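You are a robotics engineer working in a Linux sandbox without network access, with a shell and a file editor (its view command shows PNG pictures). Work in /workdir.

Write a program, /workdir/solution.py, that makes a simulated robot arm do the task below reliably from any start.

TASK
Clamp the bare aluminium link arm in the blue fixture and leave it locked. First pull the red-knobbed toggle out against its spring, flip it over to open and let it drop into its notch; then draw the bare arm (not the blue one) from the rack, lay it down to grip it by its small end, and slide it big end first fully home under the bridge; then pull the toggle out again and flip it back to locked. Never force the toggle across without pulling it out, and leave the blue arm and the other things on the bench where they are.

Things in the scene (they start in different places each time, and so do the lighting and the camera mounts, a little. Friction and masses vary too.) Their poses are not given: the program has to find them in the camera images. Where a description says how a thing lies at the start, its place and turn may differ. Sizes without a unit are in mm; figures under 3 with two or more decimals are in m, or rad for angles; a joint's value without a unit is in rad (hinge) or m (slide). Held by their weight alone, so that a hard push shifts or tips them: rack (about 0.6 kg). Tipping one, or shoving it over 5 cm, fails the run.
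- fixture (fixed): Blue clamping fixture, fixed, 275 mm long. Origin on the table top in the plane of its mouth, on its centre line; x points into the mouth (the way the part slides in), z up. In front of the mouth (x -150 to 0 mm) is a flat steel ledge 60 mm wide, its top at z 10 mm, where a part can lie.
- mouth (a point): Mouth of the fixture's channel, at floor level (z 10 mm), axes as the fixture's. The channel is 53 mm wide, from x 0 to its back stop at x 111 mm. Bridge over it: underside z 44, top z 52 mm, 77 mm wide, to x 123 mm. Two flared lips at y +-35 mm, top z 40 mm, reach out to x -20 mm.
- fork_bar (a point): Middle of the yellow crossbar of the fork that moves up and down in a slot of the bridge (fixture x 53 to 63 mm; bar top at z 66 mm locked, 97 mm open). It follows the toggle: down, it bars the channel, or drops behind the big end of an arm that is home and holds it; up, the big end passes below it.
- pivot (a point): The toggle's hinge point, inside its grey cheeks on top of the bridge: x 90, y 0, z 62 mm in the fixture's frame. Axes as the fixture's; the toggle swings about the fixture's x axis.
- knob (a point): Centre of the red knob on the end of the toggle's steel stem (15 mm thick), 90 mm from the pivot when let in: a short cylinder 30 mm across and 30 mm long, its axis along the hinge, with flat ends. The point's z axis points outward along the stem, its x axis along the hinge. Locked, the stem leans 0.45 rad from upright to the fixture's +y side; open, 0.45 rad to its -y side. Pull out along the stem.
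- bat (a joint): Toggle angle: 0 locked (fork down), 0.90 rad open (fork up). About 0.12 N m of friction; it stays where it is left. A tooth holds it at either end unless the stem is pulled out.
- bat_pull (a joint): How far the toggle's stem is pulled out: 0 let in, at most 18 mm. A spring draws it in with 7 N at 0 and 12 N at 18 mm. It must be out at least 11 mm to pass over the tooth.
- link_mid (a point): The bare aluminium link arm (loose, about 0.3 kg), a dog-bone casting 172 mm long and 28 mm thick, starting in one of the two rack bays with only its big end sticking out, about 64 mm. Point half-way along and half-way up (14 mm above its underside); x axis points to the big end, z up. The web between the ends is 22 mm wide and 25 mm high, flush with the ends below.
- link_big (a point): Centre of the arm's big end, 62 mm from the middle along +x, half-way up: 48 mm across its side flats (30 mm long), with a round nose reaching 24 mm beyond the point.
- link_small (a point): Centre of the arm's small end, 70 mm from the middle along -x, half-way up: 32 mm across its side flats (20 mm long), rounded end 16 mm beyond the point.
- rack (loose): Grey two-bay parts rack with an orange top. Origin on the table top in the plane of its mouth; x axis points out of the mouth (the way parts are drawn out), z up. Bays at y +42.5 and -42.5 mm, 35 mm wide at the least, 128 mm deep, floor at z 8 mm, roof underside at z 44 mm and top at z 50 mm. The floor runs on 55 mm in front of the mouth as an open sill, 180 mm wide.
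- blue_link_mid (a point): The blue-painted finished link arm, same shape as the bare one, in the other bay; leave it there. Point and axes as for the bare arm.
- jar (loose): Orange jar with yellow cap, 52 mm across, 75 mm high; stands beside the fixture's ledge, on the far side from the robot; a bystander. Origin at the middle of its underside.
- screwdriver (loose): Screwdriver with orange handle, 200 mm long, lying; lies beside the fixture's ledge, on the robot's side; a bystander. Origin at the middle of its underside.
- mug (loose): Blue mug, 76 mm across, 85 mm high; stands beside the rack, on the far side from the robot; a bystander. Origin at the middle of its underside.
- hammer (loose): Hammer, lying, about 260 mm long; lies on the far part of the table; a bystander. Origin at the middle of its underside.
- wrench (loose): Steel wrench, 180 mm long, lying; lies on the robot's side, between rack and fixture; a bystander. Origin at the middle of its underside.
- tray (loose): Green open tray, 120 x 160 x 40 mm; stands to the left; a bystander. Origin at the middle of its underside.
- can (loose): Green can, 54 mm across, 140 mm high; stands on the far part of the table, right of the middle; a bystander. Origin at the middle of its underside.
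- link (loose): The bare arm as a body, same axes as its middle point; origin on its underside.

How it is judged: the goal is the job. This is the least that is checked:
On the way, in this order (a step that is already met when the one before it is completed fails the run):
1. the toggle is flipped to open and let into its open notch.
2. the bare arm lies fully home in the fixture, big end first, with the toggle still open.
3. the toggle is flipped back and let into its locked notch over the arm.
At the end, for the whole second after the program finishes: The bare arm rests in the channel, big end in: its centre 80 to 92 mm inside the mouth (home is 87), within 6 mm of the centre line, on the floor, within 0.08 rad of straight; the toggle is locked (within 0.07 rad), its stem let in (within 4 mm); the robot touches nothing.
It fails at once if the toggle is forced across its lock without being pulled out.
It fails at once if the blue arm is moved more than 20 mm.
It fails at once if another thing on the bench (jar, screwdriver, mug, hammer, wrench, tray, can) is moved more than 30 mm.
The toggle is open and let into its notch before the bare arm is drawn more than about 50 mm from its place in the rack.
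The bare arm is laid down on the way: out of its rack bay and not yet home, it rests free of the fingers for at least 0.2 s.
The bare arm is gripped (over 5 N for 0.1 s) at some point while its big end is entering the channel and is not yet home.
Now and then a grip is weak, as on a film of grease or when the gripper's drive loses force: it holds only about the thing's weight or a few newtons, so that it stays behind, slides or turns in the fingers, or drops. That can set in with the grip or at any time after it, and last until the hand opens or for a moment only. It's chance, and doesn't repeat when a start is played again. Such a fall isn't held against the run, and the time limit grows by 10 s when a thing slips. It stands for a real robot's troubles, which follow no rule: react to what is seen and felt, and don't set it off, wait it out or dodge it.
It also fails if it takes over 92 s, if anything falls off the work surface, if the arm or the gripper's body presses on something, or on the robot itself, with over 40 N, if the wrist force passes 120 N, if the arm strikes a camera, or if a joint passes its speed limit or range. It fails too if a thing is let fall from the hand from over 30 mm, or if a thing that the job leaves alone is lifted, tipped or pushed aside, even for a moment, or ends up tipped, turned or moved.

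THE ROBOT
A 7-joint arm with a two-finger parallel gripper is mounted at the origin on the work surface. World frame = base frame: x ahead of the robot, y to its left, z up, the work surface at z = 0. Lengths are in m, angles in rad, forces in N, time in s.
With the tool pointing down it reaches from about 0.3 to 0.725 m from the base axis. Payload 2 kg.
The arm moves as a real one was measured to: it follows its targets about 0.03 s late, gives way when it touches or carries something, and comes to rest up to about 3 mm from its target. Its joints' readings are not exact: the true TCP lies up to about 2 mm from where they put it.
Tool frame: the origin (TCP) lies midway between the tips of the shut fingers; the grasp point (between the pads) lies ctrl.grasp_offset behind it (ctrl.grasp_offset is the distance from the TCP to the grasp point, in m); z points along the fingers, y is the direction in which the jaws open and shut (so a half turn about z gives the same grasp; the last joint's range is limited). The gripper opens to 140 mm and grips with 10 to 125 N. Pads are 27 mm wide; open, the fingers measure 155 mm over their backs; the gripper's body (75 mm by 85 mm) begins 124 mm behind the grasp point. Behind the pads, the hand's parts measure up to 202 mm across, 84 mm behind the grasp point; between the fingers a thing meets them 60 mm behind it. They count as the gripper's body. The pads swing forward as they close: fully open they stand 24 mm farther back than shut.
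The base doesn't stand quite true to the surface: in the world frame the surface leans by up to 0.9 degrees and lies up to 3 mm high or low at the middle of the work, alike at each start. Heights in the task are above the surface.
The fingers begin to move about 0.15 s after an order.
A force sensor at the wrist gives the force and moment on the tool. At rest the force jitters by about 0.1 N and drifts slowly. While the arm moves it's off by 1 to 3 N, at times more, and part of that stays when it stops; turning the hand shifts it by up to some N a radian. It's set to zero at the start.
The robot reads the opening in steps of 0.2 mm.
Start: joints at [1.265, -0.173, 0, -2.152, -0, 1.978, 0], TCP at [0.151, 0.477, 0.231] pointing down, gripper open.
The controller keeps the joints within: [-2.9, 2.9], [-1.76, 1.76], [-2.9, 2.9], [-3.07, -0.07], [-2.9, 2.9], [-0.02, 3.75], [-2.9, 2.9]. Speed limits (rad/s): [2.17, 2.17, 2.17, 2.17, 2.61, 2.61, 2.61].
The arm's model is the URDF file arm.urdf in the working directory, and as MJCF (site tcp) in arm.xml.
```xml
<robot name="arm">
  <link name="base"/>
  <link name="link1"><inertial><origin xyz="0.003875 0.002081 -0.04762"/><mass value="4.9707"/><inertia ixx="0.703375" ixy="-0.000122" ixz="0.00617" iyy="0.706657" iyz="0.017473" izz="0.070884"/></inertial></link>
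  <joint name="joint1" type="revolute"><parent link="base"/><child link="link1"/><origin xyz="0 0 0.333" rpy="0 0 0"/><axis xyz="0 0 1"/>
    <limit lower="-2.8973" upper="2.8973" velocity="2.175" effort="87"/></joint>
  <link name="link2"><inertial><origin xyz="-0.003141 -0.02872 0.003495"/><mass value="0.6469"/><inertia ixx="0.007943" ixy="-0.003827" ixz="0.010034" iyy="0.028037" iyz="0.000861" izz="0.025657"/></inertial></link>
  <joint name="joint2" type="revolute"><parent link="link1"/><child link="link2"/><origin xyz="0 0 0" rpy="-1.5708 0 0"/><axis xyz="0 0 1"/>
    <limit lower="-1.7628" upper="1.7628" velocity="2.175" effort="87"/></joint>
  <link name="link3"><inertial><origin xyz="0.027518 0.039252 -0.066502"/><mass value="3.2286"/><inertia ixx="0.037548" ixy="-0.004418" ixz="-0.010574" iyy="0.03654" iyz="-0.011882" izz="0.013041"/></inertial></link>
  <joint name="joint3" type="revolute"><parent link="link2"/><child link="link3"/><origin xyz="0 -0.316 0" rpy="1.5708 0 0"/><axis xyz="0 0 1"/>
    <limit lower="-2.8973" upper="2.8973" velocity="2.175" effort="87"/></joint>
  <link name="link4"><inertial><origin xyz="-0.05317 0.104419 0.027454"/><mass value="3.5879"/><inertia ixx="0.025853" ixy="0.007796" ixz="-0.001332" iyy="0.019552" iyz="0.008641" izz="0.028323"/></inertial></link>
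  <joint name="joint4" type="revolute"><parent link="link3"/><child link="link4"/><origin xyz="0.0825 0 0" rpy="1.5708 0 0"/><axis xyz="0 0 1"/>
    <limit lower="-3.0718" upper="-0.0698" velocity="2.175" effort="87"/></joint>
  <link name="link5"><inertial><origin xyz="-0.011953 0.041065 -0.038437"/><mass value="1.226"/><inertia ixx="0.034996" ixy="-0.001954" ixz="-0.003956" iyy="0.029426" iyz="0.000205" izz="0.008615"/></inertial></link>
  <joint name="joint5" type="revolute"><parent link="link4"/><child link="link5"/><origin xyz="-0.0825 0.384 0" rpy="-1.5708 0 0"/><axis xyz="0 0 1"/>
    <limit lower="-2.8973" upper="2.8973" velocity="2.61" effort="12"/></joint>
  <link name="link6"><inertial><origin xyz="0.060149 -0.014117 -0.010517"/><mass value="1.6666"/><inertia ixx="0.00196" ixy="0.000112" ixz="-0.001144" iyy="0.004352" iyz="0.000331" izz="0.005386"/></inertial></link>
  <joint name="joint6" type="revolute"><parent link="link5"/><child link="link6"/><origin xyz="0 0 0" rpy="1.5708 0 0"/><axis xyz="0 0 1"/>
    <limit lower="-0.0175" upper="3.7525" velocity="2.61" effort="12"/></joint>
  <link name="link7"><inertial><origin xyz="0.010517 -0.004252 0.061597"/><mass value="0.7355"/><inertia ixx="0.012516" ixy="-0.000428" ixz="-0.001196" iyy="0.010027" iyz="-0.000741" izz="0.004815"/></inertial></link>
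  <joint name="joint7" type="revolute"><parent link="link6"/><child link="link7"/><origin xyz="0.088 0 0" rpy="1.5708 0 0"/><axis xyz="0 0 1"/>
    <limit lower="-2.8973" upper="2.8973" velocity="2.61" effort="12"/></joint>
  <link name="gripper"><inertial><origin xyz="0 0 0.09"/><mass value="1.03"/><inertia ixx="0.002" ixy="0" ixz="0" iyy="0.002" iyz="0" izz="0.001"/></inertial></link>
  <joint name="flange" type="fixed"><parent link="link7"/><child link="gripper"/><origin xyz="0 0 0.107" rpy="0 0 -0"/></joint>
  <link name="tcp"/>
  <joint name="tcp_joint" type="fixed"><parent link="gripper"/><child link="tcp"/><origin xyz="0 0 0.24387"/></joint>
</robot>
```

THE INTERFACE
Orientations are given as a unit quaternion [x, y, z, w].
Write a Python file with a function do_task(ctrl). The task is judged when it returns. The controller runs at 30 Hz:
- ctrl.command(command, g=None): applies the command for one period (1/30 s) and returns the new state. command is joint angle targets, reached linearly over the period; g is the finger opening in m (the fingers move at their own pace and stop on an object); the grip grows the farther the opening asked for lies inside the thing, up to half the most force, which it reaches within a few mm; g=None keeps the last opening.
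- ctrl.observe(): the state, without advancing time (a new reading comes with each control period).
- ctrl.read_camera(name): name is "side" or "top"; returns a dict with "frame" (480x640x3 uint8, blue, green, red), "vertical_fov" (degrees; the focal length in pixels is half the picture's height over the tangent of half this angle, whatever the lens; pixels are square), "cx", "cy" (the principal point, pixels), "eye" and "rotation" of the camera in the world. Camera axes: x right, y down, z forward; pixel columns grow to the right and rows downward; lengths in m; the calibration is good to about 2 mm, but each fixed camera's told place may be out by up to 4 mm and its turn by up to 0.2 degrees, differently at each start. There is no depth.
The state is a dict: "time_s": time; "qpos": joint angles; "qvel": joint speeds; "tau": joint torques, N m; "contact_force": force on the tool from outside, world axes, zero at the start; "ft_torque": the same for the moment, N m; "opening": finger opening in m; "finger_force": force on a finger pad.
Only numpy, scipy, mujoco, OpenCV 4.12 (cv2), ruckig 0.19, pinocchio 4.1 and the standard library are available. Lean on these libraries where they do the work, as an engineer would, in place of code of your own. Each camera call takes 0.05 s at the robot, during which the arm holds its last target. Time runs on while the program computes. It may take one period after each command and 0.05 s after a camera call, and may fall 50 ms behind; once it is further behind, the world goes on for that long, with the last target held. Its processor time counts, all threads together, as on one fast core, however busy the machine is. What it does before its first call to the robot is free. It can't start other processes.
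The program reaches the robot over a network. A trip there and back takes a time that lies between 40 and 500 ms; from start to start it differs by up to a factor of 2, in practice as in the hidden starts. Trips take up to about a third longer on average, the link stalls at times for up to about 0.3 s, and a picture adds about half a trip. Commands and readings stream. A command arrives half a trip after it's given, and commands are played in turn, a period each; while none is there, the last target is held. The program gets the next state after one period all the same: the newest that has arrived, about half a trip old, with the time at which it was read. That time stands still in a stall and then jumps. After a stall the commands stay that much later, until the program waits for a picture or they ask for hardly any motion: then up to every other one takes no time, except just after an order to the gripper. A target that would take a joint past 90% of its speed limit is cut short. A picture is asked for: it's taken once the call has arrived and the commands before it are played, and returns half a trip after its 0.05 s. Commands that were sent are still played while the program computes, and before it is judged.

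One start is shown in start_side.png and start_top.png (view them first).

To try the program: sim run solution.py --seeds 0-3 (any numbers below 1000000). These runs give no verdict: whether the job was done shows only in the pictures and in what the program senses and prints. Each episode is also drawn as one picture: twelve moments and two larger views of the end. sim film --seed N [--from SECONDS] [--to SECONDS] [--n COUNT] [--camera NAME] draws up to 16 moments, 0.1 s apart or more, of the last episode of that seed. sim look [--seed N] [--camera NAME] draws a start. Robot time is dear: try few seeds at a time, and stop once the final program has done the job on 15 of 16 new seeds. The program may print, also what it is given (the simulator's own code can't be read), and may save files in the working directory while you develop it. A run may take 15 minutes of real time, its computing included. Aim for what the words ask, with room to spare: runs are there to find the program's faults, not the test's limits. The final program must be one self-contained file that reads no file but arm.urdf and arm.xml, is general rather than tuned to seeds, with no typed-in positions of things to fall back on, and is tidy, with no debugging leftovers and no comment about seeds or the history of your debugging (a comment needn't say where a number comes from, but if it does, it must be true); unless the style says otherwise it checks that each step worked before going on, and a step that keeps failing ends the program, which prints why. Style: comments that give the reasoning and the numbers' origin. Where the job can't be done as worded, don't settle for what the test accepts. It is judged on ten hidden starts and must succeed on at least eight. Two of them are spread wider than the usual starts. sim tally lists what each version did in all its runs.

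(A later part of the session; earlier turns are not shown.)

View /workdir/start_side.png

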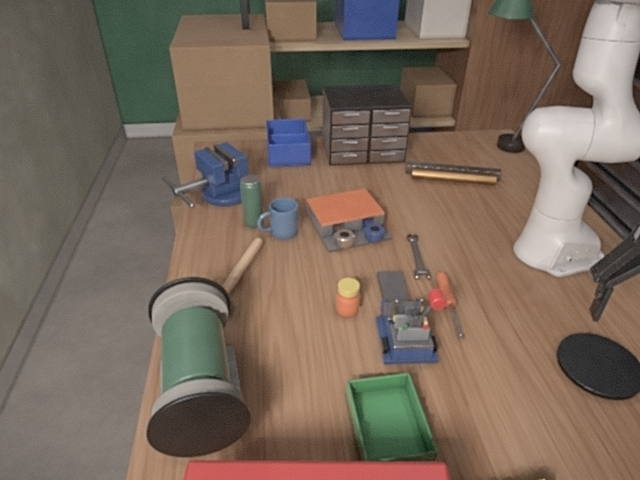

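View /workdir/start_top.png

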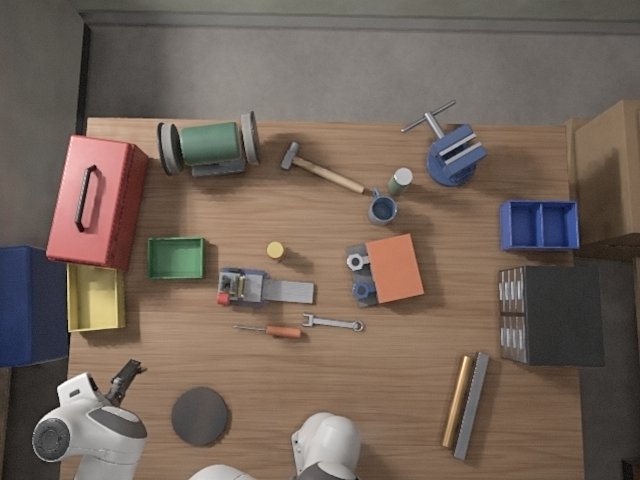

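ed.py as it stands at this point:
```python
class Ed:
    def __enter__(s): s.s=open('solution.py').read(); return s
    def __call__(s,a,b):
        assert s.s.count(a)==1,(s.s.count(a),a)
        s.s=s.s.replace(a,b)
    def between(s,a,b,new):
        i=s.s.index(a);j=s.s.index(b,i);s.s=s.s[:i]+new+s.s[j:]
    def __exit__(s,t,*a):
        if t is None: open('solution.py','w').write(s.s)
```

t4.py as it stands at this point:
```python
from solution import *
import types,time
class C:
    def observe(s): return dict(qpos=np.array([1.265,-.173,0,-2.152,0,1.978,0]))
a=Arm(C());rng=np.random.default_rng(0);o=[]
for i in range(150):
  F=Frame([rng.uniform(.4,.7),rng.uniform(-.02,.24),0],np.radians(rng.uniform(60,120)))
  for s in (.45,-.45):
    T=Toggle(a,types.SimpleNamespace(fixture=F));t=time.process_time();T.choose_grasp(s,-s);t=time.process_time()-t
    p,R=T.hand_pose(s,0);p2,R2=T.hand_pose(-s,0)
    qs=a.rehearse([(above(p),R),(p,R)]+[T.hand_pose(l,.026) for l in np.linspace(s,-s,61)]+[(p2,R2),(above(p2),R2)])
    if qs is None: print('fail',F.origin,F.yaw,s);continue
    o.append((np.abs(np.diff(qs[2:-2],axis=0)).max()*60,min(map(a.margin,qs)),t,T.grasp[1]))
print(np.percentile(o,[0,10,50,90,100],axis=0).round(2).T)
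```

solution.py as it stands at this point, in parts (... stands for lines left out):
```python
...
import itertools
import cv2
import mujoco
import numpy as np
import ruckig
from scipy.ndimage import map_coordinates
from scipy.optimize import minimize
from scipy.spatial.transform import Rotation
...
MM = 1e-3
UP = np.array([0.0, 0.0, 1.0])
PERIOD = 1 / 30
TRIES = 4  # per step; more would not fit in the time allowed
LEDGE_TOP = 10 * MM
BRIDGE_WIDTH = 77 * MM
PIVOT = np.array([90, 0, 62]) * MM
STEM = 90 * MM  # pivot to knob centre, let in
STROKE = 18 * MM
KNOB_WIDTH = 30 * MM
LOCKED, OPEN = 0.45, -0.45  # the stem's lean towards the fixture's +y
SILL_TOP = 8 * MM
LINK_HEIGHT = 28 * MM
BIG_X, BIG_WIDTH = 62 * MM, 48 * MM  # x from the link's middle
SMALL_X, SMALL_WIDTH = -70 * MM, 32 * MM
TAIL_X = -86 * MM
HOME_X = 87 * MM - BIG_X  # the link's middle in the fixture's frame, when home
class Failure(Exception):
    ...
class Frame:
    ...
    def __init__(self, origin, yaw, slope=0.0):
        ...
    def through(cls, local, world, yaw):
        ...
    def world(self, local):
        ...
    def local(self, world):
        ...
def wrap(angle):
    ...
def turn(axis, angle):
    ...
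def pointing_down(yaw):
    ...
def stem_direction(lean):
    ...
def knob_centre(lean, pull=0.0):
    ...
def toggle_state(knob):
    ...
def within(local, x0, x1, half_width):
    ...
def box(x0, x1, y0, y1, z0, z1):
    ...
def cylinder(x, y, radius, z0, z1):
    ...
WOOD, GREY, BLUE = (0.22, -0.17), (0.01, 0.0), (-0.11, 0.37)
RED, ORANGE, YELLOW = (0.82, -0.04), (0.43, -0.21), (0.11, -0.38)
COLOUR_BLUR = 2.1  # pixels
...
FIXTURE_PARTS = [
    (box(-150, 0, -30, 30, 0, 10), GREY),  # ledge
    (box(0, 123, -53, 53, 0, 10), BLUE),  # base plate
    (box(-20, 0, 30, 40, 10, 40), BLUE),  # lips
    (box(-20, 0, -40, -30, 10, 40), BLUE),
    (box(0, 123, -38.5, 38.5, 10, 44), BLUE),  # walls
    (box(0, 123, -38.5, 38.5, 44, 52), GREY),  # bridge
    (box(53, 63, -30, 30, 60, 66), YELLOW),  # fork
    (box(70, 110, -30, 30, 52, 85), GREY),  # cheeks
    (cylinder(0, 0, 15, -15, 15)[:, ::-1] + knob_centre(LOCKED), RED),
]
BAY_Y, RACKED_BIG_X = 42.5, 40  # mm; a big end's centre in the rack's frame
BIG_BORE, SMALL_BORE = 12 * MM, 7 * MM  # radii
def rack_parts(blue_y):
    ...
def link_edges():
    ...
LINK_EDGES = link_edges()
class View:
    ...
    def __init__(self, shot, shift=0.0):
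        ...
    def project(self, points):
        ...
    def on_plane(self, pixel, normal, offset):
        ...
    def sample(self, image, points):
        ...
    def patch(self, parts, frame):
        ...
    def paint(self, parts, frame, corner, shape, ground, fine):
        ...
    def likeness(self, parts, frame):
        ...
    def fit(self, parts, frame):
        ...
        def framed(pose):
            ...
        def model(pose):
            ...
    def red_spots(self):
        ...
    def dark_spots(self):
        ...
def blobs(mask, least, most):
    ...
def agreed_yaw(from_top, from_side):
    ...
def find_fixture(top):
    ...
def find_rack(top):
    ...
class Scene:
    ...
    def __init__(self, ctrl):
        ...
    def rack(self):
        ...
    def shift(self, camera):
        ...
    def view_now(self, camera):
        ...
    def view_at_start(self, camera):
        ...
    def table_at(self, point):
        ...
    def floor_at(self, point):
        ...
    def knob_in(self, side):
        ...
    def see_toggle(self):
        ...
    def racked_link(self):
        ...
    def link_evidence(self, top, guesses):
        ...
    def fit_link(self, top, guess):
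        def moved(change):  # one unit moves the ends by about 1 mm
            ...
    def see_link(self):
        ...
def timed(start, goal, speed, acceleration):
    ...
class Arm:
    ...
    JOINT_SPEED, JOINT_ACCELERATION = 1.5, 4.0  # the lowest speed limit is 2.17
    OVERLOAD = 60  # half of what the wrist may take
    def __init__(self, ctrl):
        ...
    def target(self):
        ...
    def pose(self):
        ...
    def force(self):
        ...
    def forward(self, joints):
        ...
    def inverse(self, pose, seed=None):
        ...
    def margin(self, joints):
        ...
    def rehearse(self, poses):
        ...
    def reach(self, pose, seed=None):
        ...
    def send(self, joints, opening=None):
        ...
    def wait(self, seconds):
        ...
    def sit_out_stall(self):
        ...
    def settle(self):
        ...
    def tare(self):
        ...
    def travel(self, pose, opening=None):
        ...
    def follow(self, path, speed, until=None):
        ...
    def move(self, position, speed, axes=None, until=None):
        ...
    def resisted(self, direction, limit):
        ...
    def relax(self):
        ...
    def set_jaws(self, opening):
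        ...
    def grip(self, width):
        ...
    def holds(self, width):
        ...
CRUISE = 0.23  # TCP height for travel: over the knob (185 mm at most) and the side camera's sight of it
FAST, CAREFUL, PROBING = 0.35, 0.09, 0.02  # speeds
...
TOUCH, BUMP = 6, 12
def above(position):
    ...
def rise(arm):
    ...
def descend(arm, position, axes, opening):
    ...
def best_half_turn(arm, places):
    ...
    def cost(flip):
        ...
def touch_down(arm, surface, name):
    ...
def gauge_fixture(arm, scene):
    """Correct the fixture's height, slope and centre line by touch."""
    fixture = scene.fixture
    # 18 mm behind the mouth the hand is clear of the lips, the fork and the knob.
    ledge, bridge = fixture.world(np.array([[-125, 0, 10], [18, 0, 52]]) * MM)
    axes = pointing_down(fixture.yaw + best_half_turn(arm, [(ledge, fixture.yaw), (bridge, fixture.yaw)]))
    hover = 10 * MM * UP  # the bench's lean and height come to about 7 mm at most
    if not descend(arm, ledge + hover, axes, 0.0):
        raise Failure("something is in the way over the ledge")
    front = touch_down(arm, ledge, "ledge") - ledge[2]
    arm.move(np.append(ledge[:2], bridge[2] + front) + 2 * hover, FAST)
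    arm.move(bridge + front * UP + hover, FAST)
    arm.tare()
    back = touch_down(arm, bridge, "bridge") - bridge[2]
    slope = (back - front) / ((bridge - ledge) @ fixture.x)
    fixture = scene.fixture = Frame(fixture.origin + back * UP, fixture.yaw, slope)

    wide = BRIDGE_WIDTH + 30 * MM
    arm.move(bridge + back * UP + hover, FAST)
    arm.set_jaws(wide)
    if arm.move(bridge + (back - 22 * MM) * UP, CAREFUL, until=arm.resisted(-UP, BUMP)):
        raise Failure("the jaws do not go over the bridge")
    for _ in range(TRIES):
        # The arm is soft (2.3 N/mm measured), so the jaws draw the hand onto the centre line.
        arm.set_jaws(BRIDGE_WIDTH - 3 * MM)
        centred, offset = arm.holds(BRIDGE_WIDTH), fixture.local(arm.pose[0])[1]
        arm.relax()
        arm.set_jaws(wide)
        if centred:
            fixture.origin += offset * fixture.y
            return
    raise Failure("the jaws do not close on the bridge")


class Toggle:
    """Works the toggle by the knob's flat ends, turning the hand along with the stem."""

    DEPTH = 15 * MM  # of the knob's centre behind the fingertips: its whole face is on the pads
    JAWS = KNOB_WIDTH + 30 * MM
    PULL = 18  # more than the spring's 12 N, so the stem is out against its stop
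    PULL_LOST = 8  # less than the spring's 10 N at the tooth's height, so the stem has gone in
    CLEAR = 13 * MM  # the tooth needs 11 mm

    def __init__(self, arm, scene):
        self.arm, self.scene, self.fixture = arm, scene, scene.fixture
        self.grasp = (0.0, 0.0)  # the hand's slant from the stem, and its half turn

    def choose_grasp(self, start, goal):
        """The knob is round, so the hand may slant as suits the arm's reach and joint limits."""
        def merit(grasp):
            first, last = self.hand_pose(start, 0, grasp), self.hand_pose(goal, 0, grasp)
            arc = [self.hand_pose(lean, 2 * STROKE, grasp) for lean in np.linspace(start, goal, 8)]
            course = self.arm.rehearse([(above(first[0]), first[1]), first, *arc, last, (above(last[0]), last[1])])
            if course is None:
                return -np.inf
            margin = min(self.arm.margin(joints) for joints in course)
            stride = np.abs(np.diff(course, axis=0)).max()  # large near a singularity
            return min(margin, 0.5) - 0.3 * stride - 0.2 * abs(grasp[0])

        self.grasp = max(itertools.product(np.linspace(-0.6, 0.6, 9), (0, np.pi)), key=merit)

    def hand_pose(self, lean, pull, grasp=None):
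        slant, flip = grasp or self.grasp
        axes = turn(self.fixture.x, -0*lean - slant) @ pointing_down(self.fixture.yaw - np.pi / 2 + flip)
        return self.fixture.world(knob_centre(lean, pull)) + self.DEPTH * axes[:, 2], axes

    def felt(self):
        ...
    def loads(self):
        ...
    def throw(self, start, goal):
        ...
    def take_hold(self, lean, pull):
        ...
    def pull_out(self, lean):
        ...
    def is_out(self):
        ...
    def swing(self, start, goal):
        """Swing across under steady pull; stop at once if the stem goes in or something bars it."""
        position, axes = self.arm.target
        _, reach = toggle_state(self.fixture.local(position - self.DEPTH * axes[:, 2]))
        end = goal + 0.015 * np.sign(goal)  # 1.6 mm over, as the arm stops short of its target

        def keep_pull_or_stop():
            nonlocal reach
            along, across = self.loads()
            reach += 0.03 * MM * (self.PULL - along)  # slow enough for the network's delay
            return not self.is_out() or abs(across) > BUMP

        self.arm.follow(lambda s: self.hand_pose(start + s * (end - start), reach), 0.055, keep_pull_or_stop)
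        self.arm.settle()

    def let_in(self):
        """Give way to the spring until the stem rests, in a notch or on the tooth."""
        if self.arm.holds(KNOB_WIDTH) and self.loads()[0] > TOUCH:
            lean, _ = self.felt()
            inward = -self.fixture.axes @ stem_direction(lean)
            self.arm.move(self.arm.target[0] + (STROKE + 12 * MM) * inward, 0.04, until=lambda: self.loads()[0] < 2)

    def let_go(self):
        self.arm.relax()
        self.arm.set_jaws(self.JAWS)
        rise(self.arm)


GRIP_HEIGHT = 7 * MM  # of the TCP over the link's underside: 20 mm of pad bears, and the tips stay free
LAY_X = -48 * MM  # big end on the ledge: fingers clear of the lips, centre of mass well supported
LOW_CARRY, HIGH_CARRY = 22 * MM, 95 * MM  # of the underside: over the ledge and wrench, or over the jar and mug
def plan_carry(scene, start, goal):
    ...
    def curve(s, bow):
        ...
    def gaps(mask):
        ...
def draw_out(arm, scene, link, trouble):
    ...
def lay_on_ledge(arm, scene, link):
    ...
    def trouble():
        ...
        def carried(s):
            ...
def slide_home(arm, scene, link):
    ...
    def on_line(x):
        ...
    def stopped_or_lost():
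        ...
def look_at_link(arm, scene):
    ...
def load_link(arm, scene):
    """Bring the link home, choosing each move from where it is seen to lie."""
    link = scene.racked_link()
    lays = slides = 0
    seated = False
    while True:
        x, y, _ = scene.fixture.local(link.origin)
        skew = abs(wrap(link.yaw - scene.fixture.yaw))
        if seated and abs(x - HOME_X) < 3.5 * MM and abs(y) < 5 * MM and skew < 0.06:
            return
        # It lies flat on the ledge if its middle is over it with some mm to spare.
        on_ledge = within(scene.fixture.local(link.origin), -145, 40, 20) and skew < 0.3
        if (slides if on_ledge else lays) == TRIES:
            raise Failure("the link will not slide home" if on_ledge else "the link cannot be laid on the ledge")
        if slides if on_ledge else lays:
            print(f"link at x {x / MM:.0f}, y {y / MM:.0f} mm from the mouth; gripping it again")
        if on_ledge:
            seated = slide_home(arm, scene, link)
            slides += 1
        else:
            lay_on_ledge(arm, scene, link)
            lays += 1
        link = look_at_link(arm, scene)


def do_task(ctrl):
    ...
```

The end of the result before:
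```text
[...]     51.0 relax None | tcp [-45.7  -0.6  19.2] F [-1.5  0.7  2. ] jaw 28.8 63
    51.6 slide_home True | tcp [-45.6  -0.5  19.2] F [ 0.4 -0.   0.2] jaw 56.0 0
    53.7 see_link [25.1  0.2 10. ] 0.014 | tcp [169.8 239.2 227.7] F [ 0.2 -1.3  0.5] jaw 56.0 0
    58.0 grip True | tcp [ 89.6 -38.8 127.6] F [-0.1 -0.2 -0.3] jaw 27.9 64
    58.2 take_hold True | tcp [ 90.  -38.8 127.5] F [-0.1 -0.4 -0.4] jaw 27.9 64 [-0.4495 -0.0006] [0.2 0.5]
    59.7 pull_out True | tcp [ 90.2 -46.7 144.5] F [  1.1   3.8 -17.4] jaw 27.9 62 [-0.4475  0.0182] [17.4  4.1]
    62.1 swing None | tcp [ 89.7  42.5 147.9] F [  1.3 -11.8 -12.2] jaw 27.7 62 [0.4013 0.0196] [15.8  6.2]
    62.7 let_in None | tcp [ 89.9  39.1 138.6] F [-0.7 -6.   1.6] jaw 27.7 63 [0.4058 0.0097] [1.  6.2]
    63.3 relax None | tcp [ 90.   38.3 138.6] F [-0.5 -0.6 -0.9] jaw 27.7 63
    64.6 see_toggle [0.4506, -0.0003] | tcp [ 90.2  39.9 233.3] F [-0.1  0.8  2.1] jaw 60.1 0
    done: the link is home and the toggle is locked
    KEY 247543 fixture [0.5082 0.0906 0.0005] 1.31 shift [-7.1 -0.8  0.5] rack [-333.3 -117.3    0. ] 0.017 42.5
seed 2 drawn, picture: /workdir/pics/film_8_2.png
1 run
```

```bash
cd /workdir; python3 - <<'E'
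from ed import Ed
with Ed() as r:
    r('''    CLEAR = 13 * MM  # the tooth needs 11 mm
''','''    CLEAR = 13 * MM  # the tooth needs 11 mm
    # Measured over a whole throw with the hand not turning: side force, and lean lost in the pads.
    SWIVEL_DRAG, SWIVEL_CREEP = 7, 0.035
''')
    r('''        self.grasp = (0.0, 0.0)  # the hand's slant from the stem, and its half turn
''','''        # The hand's slant when the stem is upright, and the share of the stem's turn that it follows.
        self.grasp = (0.0, 1.0)
        # Of the two half turns, the one facing away from the base keeps the last joint mid-range.
        self.heading = self.fixture.yaw + np.copysign(np.pi / 2, self.fixture.y @ self.fixture.origin)
''')
    r('''        """The knob is round, so the hand may slant as suits the arm's reach and joint limits."""
''','''        """Rehearse the throw. The knob is round, so the hand may slant as suits the arm.

        Far from the base the wrist cannot turn the whole 0.9 rad; the knob then has to
        swivel between the pads for the rest.
        """
''')
    r('''            return min(margin, 0.5) - 0.3 * stride - 0.2 * abs(grasp[0])
''','''            slant, share = grasp
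            return min(margin, 0.3) - 0.6 * max(stride, 0.4) - 0.1 * abs(slant) - 0.7 * (1 - share)
''')
    r("np.linspace(-0.6, 0.6, 9), (0, np.pi))","np.linspace(-0.6, 0.6, 9), (1.0, 0.7, 0.4))")
    r("slant, flip = grasp or","slant, share = grasp or")
    r("-0*lean - slant) @ pointing_down(self.fixture.yaw - np.pi / 2 + flip)","-slant - share * lean) @ pointing_down(self.heading)")
    r.between("        end = goal + 0.015","    def let_go",'''        way, swivel = np.sign(goal), 1 - self.grasp[1]
        drag = self.SWIVEL_DRAG if swivel else 0

        def arc(first, last):
            return lambda s: self.hand_pose(first + s * (last - first), reach)

        def keep_pull_or_stop():
            nonlocal reach
            along, across = self.loads()
            reach += 0.03 * MM * (self.PULL - along)  # slow enough for the network's delay
            return not self.is_out() or abs(across) > BUMP + drag

        def arrived():
            at_stop = way * self.loads()[1] > TOUCH + drag
            return at_stop or way * (self.felt()[0] - goal) > swivel * self.SWIVEL_CREEP or keep_pull_or_stop()

        # The soft arm ends short of its target, so it creeps on until the toggle is at its end.
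        if not self.arm.follow(arc(start, goal), 0.055, keep_pull_or_stop):
            self.arm.follow(arc(goal, goal + 0.12 * way), PROBING, arrived)
        self.arm.settle()

    def let_in(self):
        """Give way to the spring until the stem rests, in a notch or on the tooth."""
        if self.arm.holds(KNOB_WIDTH) and self.loads()[0] > TOUCH:
            lean, pull = self.felt()
            seat = self.arm.pose[0] - (pull + MM) * self.fixture.axes @ stem_direction(lean)
            self.arm.move(seat, 0.04, until=lambda: self.loads()[0] < -TOUCH / 2)

''')
    r('''        if seated and abs(x - HOME_X) < 3.5 * MM and abs(y) < 5 * MM and skew < 0.06:
''','''        # At home only the small end shows; the channel holds the other, so this also means straight.
        miss = scene.fixture.local(link.world([SMALL_X, 0, 0]))[:2] - [HOME_X + SMALL_X, 0]
        if seated and np.abs(miss).max() < 4 * MM:
''')
E
OMP_NUM_THREADS=1 python3 t4.py;cat solution.py dbg_tail.py > dbg.py; sim run dbg.py --seeds 0,3,4,5 | tee out.txt
```

```text
[[1.32 1.84 2.64 3.6  5.92]
 [0.21 0.27 0.43 0.6  0.75]
 [0.05 0.07 0.07 0.09 0.11]
 [0.4  0.7  1.   1.   1.  ]]
seed 0: ran (63.31 s, 0.42 s of it while the program computed)
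  peaks (forces smoothed over 0.04 s; joint_speed as a share of its limit): {'wrist_N': 28.57, 'joint_speed': 0.76}
  printed:
    10.4 relax None | tcp [19.1  2.6 29.5] F [ 0.4 -1.   0.7] jaw 75.4 40
    11.1 gauge_fixture None | tcp [19.1 -0.1 29. ] F [-0.3 -0.1 -0.4] jaw 107.1 0
    15.9 grip True | tcp [ 89.2  31.6 130.3] F [-1.   1.9  0.7] jaw 27.7 64
    16.1 take_hold True | tcp [ 90.1  31.6 130.3] F [-0.8  1.8  0.7] jaw 27.7 64 [0.4632 0.    ] [-1.5 -1.3]
    17.5 pull_out True | tcp [ 90.2  40.  146.7] F [  0.4 -15.2 -18. ] jaw 27.7 62 [0.4642 0.0185] [22.9  5.5]
    21.1 swing None | tcp [ 91.1 -47.3 146.4] F [ -0.   22.1 -11.7] jaw 27.7 63 [-0.463   0.0209] [ 20.3 -14.5]
    22.4 let_in None | tcp [ 91.1 -36.1 130.4] F [0.3 2.  5.3] jaw 27.7 65 [-0.4246  0.0015] [-4. -4.]
    22.9 relax None | tcp [ 91.1 -35.4 130.8] F [0.4 0.5 2.5] jaw 27.7 65
    24.4 see_toggle [-0.4422, -0.0005] | tcp [ 92.1 -34.6 228.9] F [0.3 0.2 0.9] jaw 60.1 0
    28.6 grip True | tcp [-285.2   61.3   15.1] F [ 0.2  0.1 -1.4] jaw 45.0 65
    30.7 draw_out True | tcp [-155.9   25.8   25.2] F [ 0.5  0.8 -2.7] jaw 45.0 65
    30.7 plan_carry [0.022] | tcp [-155.9   25.8   25.2] F [ 0.5  0.8 -2.7] jaw 45.0 65
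    34.8 relax None | tcp [-47.4   0.2  17.2] F [-0.1  0.5  5.4] jaw 45.0 66
    37.8 see_link [-110.1    1.7   10. ] -0.004 | tcp [242.9 298.2 225.4] F [0.2 0.3 3.9] jaw 72.0 0
    41.8 grip True | tcp [-179.9    1.6   19.1] F [-0.3 -0.1 -0.6] jaw 28.8 63
    46.0 relax None | tcp [-46.2  -1.   19.1] F [-1.9  0.2  1.8] jaw 28.8 63
    46.6 slide_home True | tcp [-45.8  -0.8  19. ] F [-0.3  0.2 -0.1] jaw 56.0 0
    49.0 see_link [24.2 -0.  10. ] -0.001 | tcp [243.2 298.3 225.4] F [-0.5 -0.7  0.7] jaw 56.0 0
    53.4 grip True | tcp [ 90.4 -38.3 127.6] F [ 0.4  0.2 -0.2] jaw 27.9 64
    53.5 take_hold True | tcp [ 90.  -38.2 127.6] F [ 0.2 -0.  -0.3] jaw 27.9 64 [-0.4458 -0.0007] [0.3 0.2]
    55.1 pull_out True | tcp [ 90.2 -46.9 144.4] F [ -0.3   4.6 -16.2] jaw 27.9 63 [-0.4524  0.0183] [16.6  2.9]
    58.3 swing None | tcp [ 88.8  38.5 145.5] F [  1.5 -22.6 -12.3] jaw 27.7 62 [0.4622 0.0166] [21.1 14.7]
    59.2 let_in None | tcp [ 88.9  29.1 129.8] F [ 0.2 -5.  -1.7] jaw 27.7 64 [ 0.4461 -0.0016] [3.7 3.8]
    59.6 relax None | tcp [ 88.8  29.1 129.7] F [ 0.3 -4.4 -0.3] jaw 27.7 65
    61.5 see_toggle [0.4453, 0.0001] | tcp [ 90.   29.3 227.5] F [0.  0.7 1.2] jaw 60.1 0
    done: the link is home and the toggle is locked
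    KEY 612453 fixture [0.6413 0.1527 0.0012] 1.76 shift [-5.9 -2.8  1.2] rack [-314.2  114.1    0. ] -0.269 42.5
seed 3: ran (57.53 s, 0.3 s of it while the program computed)
  peaks (forces smoothed over 0.04 s; joint_speed as a share of its limit): {'wrist_N': 27.4, 'joint_speed': 0.72}
  printed:
    9.7 relax None | tcp [19.1  0.4 29.6] F [0.2 0.3 0.8] jaw 75.4 40
    10.3 gauge_fixture None | tcp [19.1 -0.  29.2] F [-0.4  0.  -0. ] jaw 107.1 0
    15.1 grip True | tcp [ 92.1  33.5 129.5] F [2.7 1.8 1.3] jaw 27.7 65
    15.4 take_hold True | tcp [ 90.1  33.5 129.5] F [0.2 0.9 1.5] jaw 27.7 65 [0.4584 0.0004] [-1.7 -0.1]
    16.6 pull_out True | tcp [ 90.1  41.7 146. ] F [  3.  -12.9 -17.4] jaw 27.7 62 [0.4593 0.0188] [21.3  3.9]
    19.4 swing None | tcp [ 91.1 -40.8 148.7] F [  1.6  17.9 -14.3] jaw 27.4 63 [-0.4524  0.0207] [20.6 -9.8]
    20.3 let_in None | tcp [ 91.3 -31.5 132.3] F [ 1.1 -1.6 12.9] jaw 27.7 67 [-0.4369  0.002 ] [-12.4  -4. ]
    20.8 relax None | tcp [ 91.3 -31.  132.5] F [0.3 0.6 1.2] jaw 27.7 65
    22.2 see_toggle [-0.4605, 0.0008] | tcp [ 91.7 -30.4 231.2] F [-0.  -0.   1.6] jaw 60.1 0
    25.9 grip True | tcp [-348.    33.1   15. ] F [-0.2 -0.4 -1.7] jaw 45.2 65
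    27.8 draw_out True | tcp [-208.8   26.5   27.1] F [ 1.  -0.1 -2.7] jaw 45.2 65
    27.8 plan_carry [0.022] | tcp [-208.8   26.5   27.1] F [ 1.  -0.1 -2.7] jaw 45.2 65
    31.8 relax None | tcp [-47.2   0.4  16.7] F [0.8 0.6 4.2] jaw 45.2 66
    34.6 see_link [-109.4    0.7   10. ] 0.002 | tcp [250.3 154.8 226.7] F [ 0.5 -0.2  2.3] jaw 72.0 0
    38.4 grip True | tcp [-179.3    0.4   19.3] F [0.8 1.  1.8] jaw 28.8 63
    42.5 relax None | tcp [-44.5  -1.   19.2] F [-1.4  0.8  1.9] jaw 28.8 63
    43.0 slide_home True | tcp [-44.5  -0.9  19.1] F [ 0.   0.7 -0.3] jaw 56.0 0
    45.2 see_link [25.1  1.2 10. ] 0.033 | tcp [249.9 154.6 226.7] F [0.1 0.  0.2] jaw 56.0 0
    49.3 grip True | tcp [ 91.  -32.2 129.4] F [ 0.8 -0.1  0.9] jaw 27.7 65
    49.5 take_hold True | tcp [ 90.  -32.2 129.4] F [ 0.5 -0.2  1.2] jaw 27.7 65 [-0.447  -0.0003] [-1.1 -0.4]
    50.9 pull_out True | tcp [ 90.3 -40.7 146. ] F [ -0.1   8.  -15.7] jaw 27.7 63 [-0.4528  0.0183] [17.6 -0.3]
    53.3 swing None | tcp [ 89.6  40.1 144.5] F [  0.8 -17.  -16.8] jaw 27.7 62 [0.4518 0.0167] [22.5  8. ]
    54.1 let_in None | tcp [ 89.6  31.7 128.1] F [-0.2  0.7  4. ] jaw 27.7 65 [ 0.4481 -0.0017] [-3.9  1.1]
    54.5 relax None | tcp [ 89.7  31.8 128.1] F [ 0.  -3.5 -0.6] jaw 27.7 65
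    55.9 see_toggle [0.45, -0.0001] | tcp [ 89.9  32.  230.2] F [ 0.2 -0.6  0. ] jaw 60.1 0
    done: the link is home and the toggle is locked
    KEY 509576 fixture [ 0.5128  0.0435 -0.0001] 1.61 shift [-1.8  3.1 -0.1] rack [-387.9   78.    -0. ] -0.051 42.5
seed 4: ran (1.92 s, 0.12 s of it while the program computed)
  peaks (forces smoothed over 0.04 s; joint_speed as a share of its limit): {'wrist_N': 0.04, 'joint_speed': 0.0}
  printed:
    stopped: the arm cannot reach [ 0.559 -0.755  0.23 ]
    KEY 217034 fixture [ 0.5992 -0.6364  0.    ] 1.25 shift [-12.5  13.7   0. ] rack [341.  267.2   0. ] 0.096 -42.5
seed 5: ran (20.74 s, 0.11 s of it while the program computed)
  peaks (forces smoothed over 0.04 s; joint_speed as a share of its limit): {'wrist_N': 23.59, 'joint_speed': 0.68}
  printed:
    9.9 relax None | tcp [19.   0.9 29.6] F [ 0.3 -0.6  0.4] jaw 75.4 41
    10.6 gauge_fixture None | tcp [19.  -0.1 29.2] F [0.1 0.1 0.1] jaw 107.1 0
    15.4 grip True | tcp [ 91.   33.7 129.1] F [1.3 0.2 0.1] jaw 27.7 64
    15.7 take_hold True | tcp [ 90.1  33.8 129. ] F [ 0.3 -0.1 -0.1] jaw 27.7 64 [0.4639 0.0001] [0.1 0.1]
    16.9 pull_out True | tcp [ 90.2  41.9 145.5] F [  1.4 -13.4 -16.9] jaw 27.7 62 [0.463  0.0184] [21.1  4.4]
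    stopped: the arm cannot reach [0.553 0.228 0.156]
    KEY 490133 fixture [0.5257 0.1283 0.001 ] 1.86 shift [-0.8 -1.5  1. ] rack [-358.7  124.6    0. ] -0.115 -42.5
seed 0 drawn, picture: /workdir/pics/film_12_0.png
seed 3 drawn, picture: /workdir/pics/film_12_3.png
seed 5 drawn, picture: /workdir/pics/film_12_5.png
4 run
```

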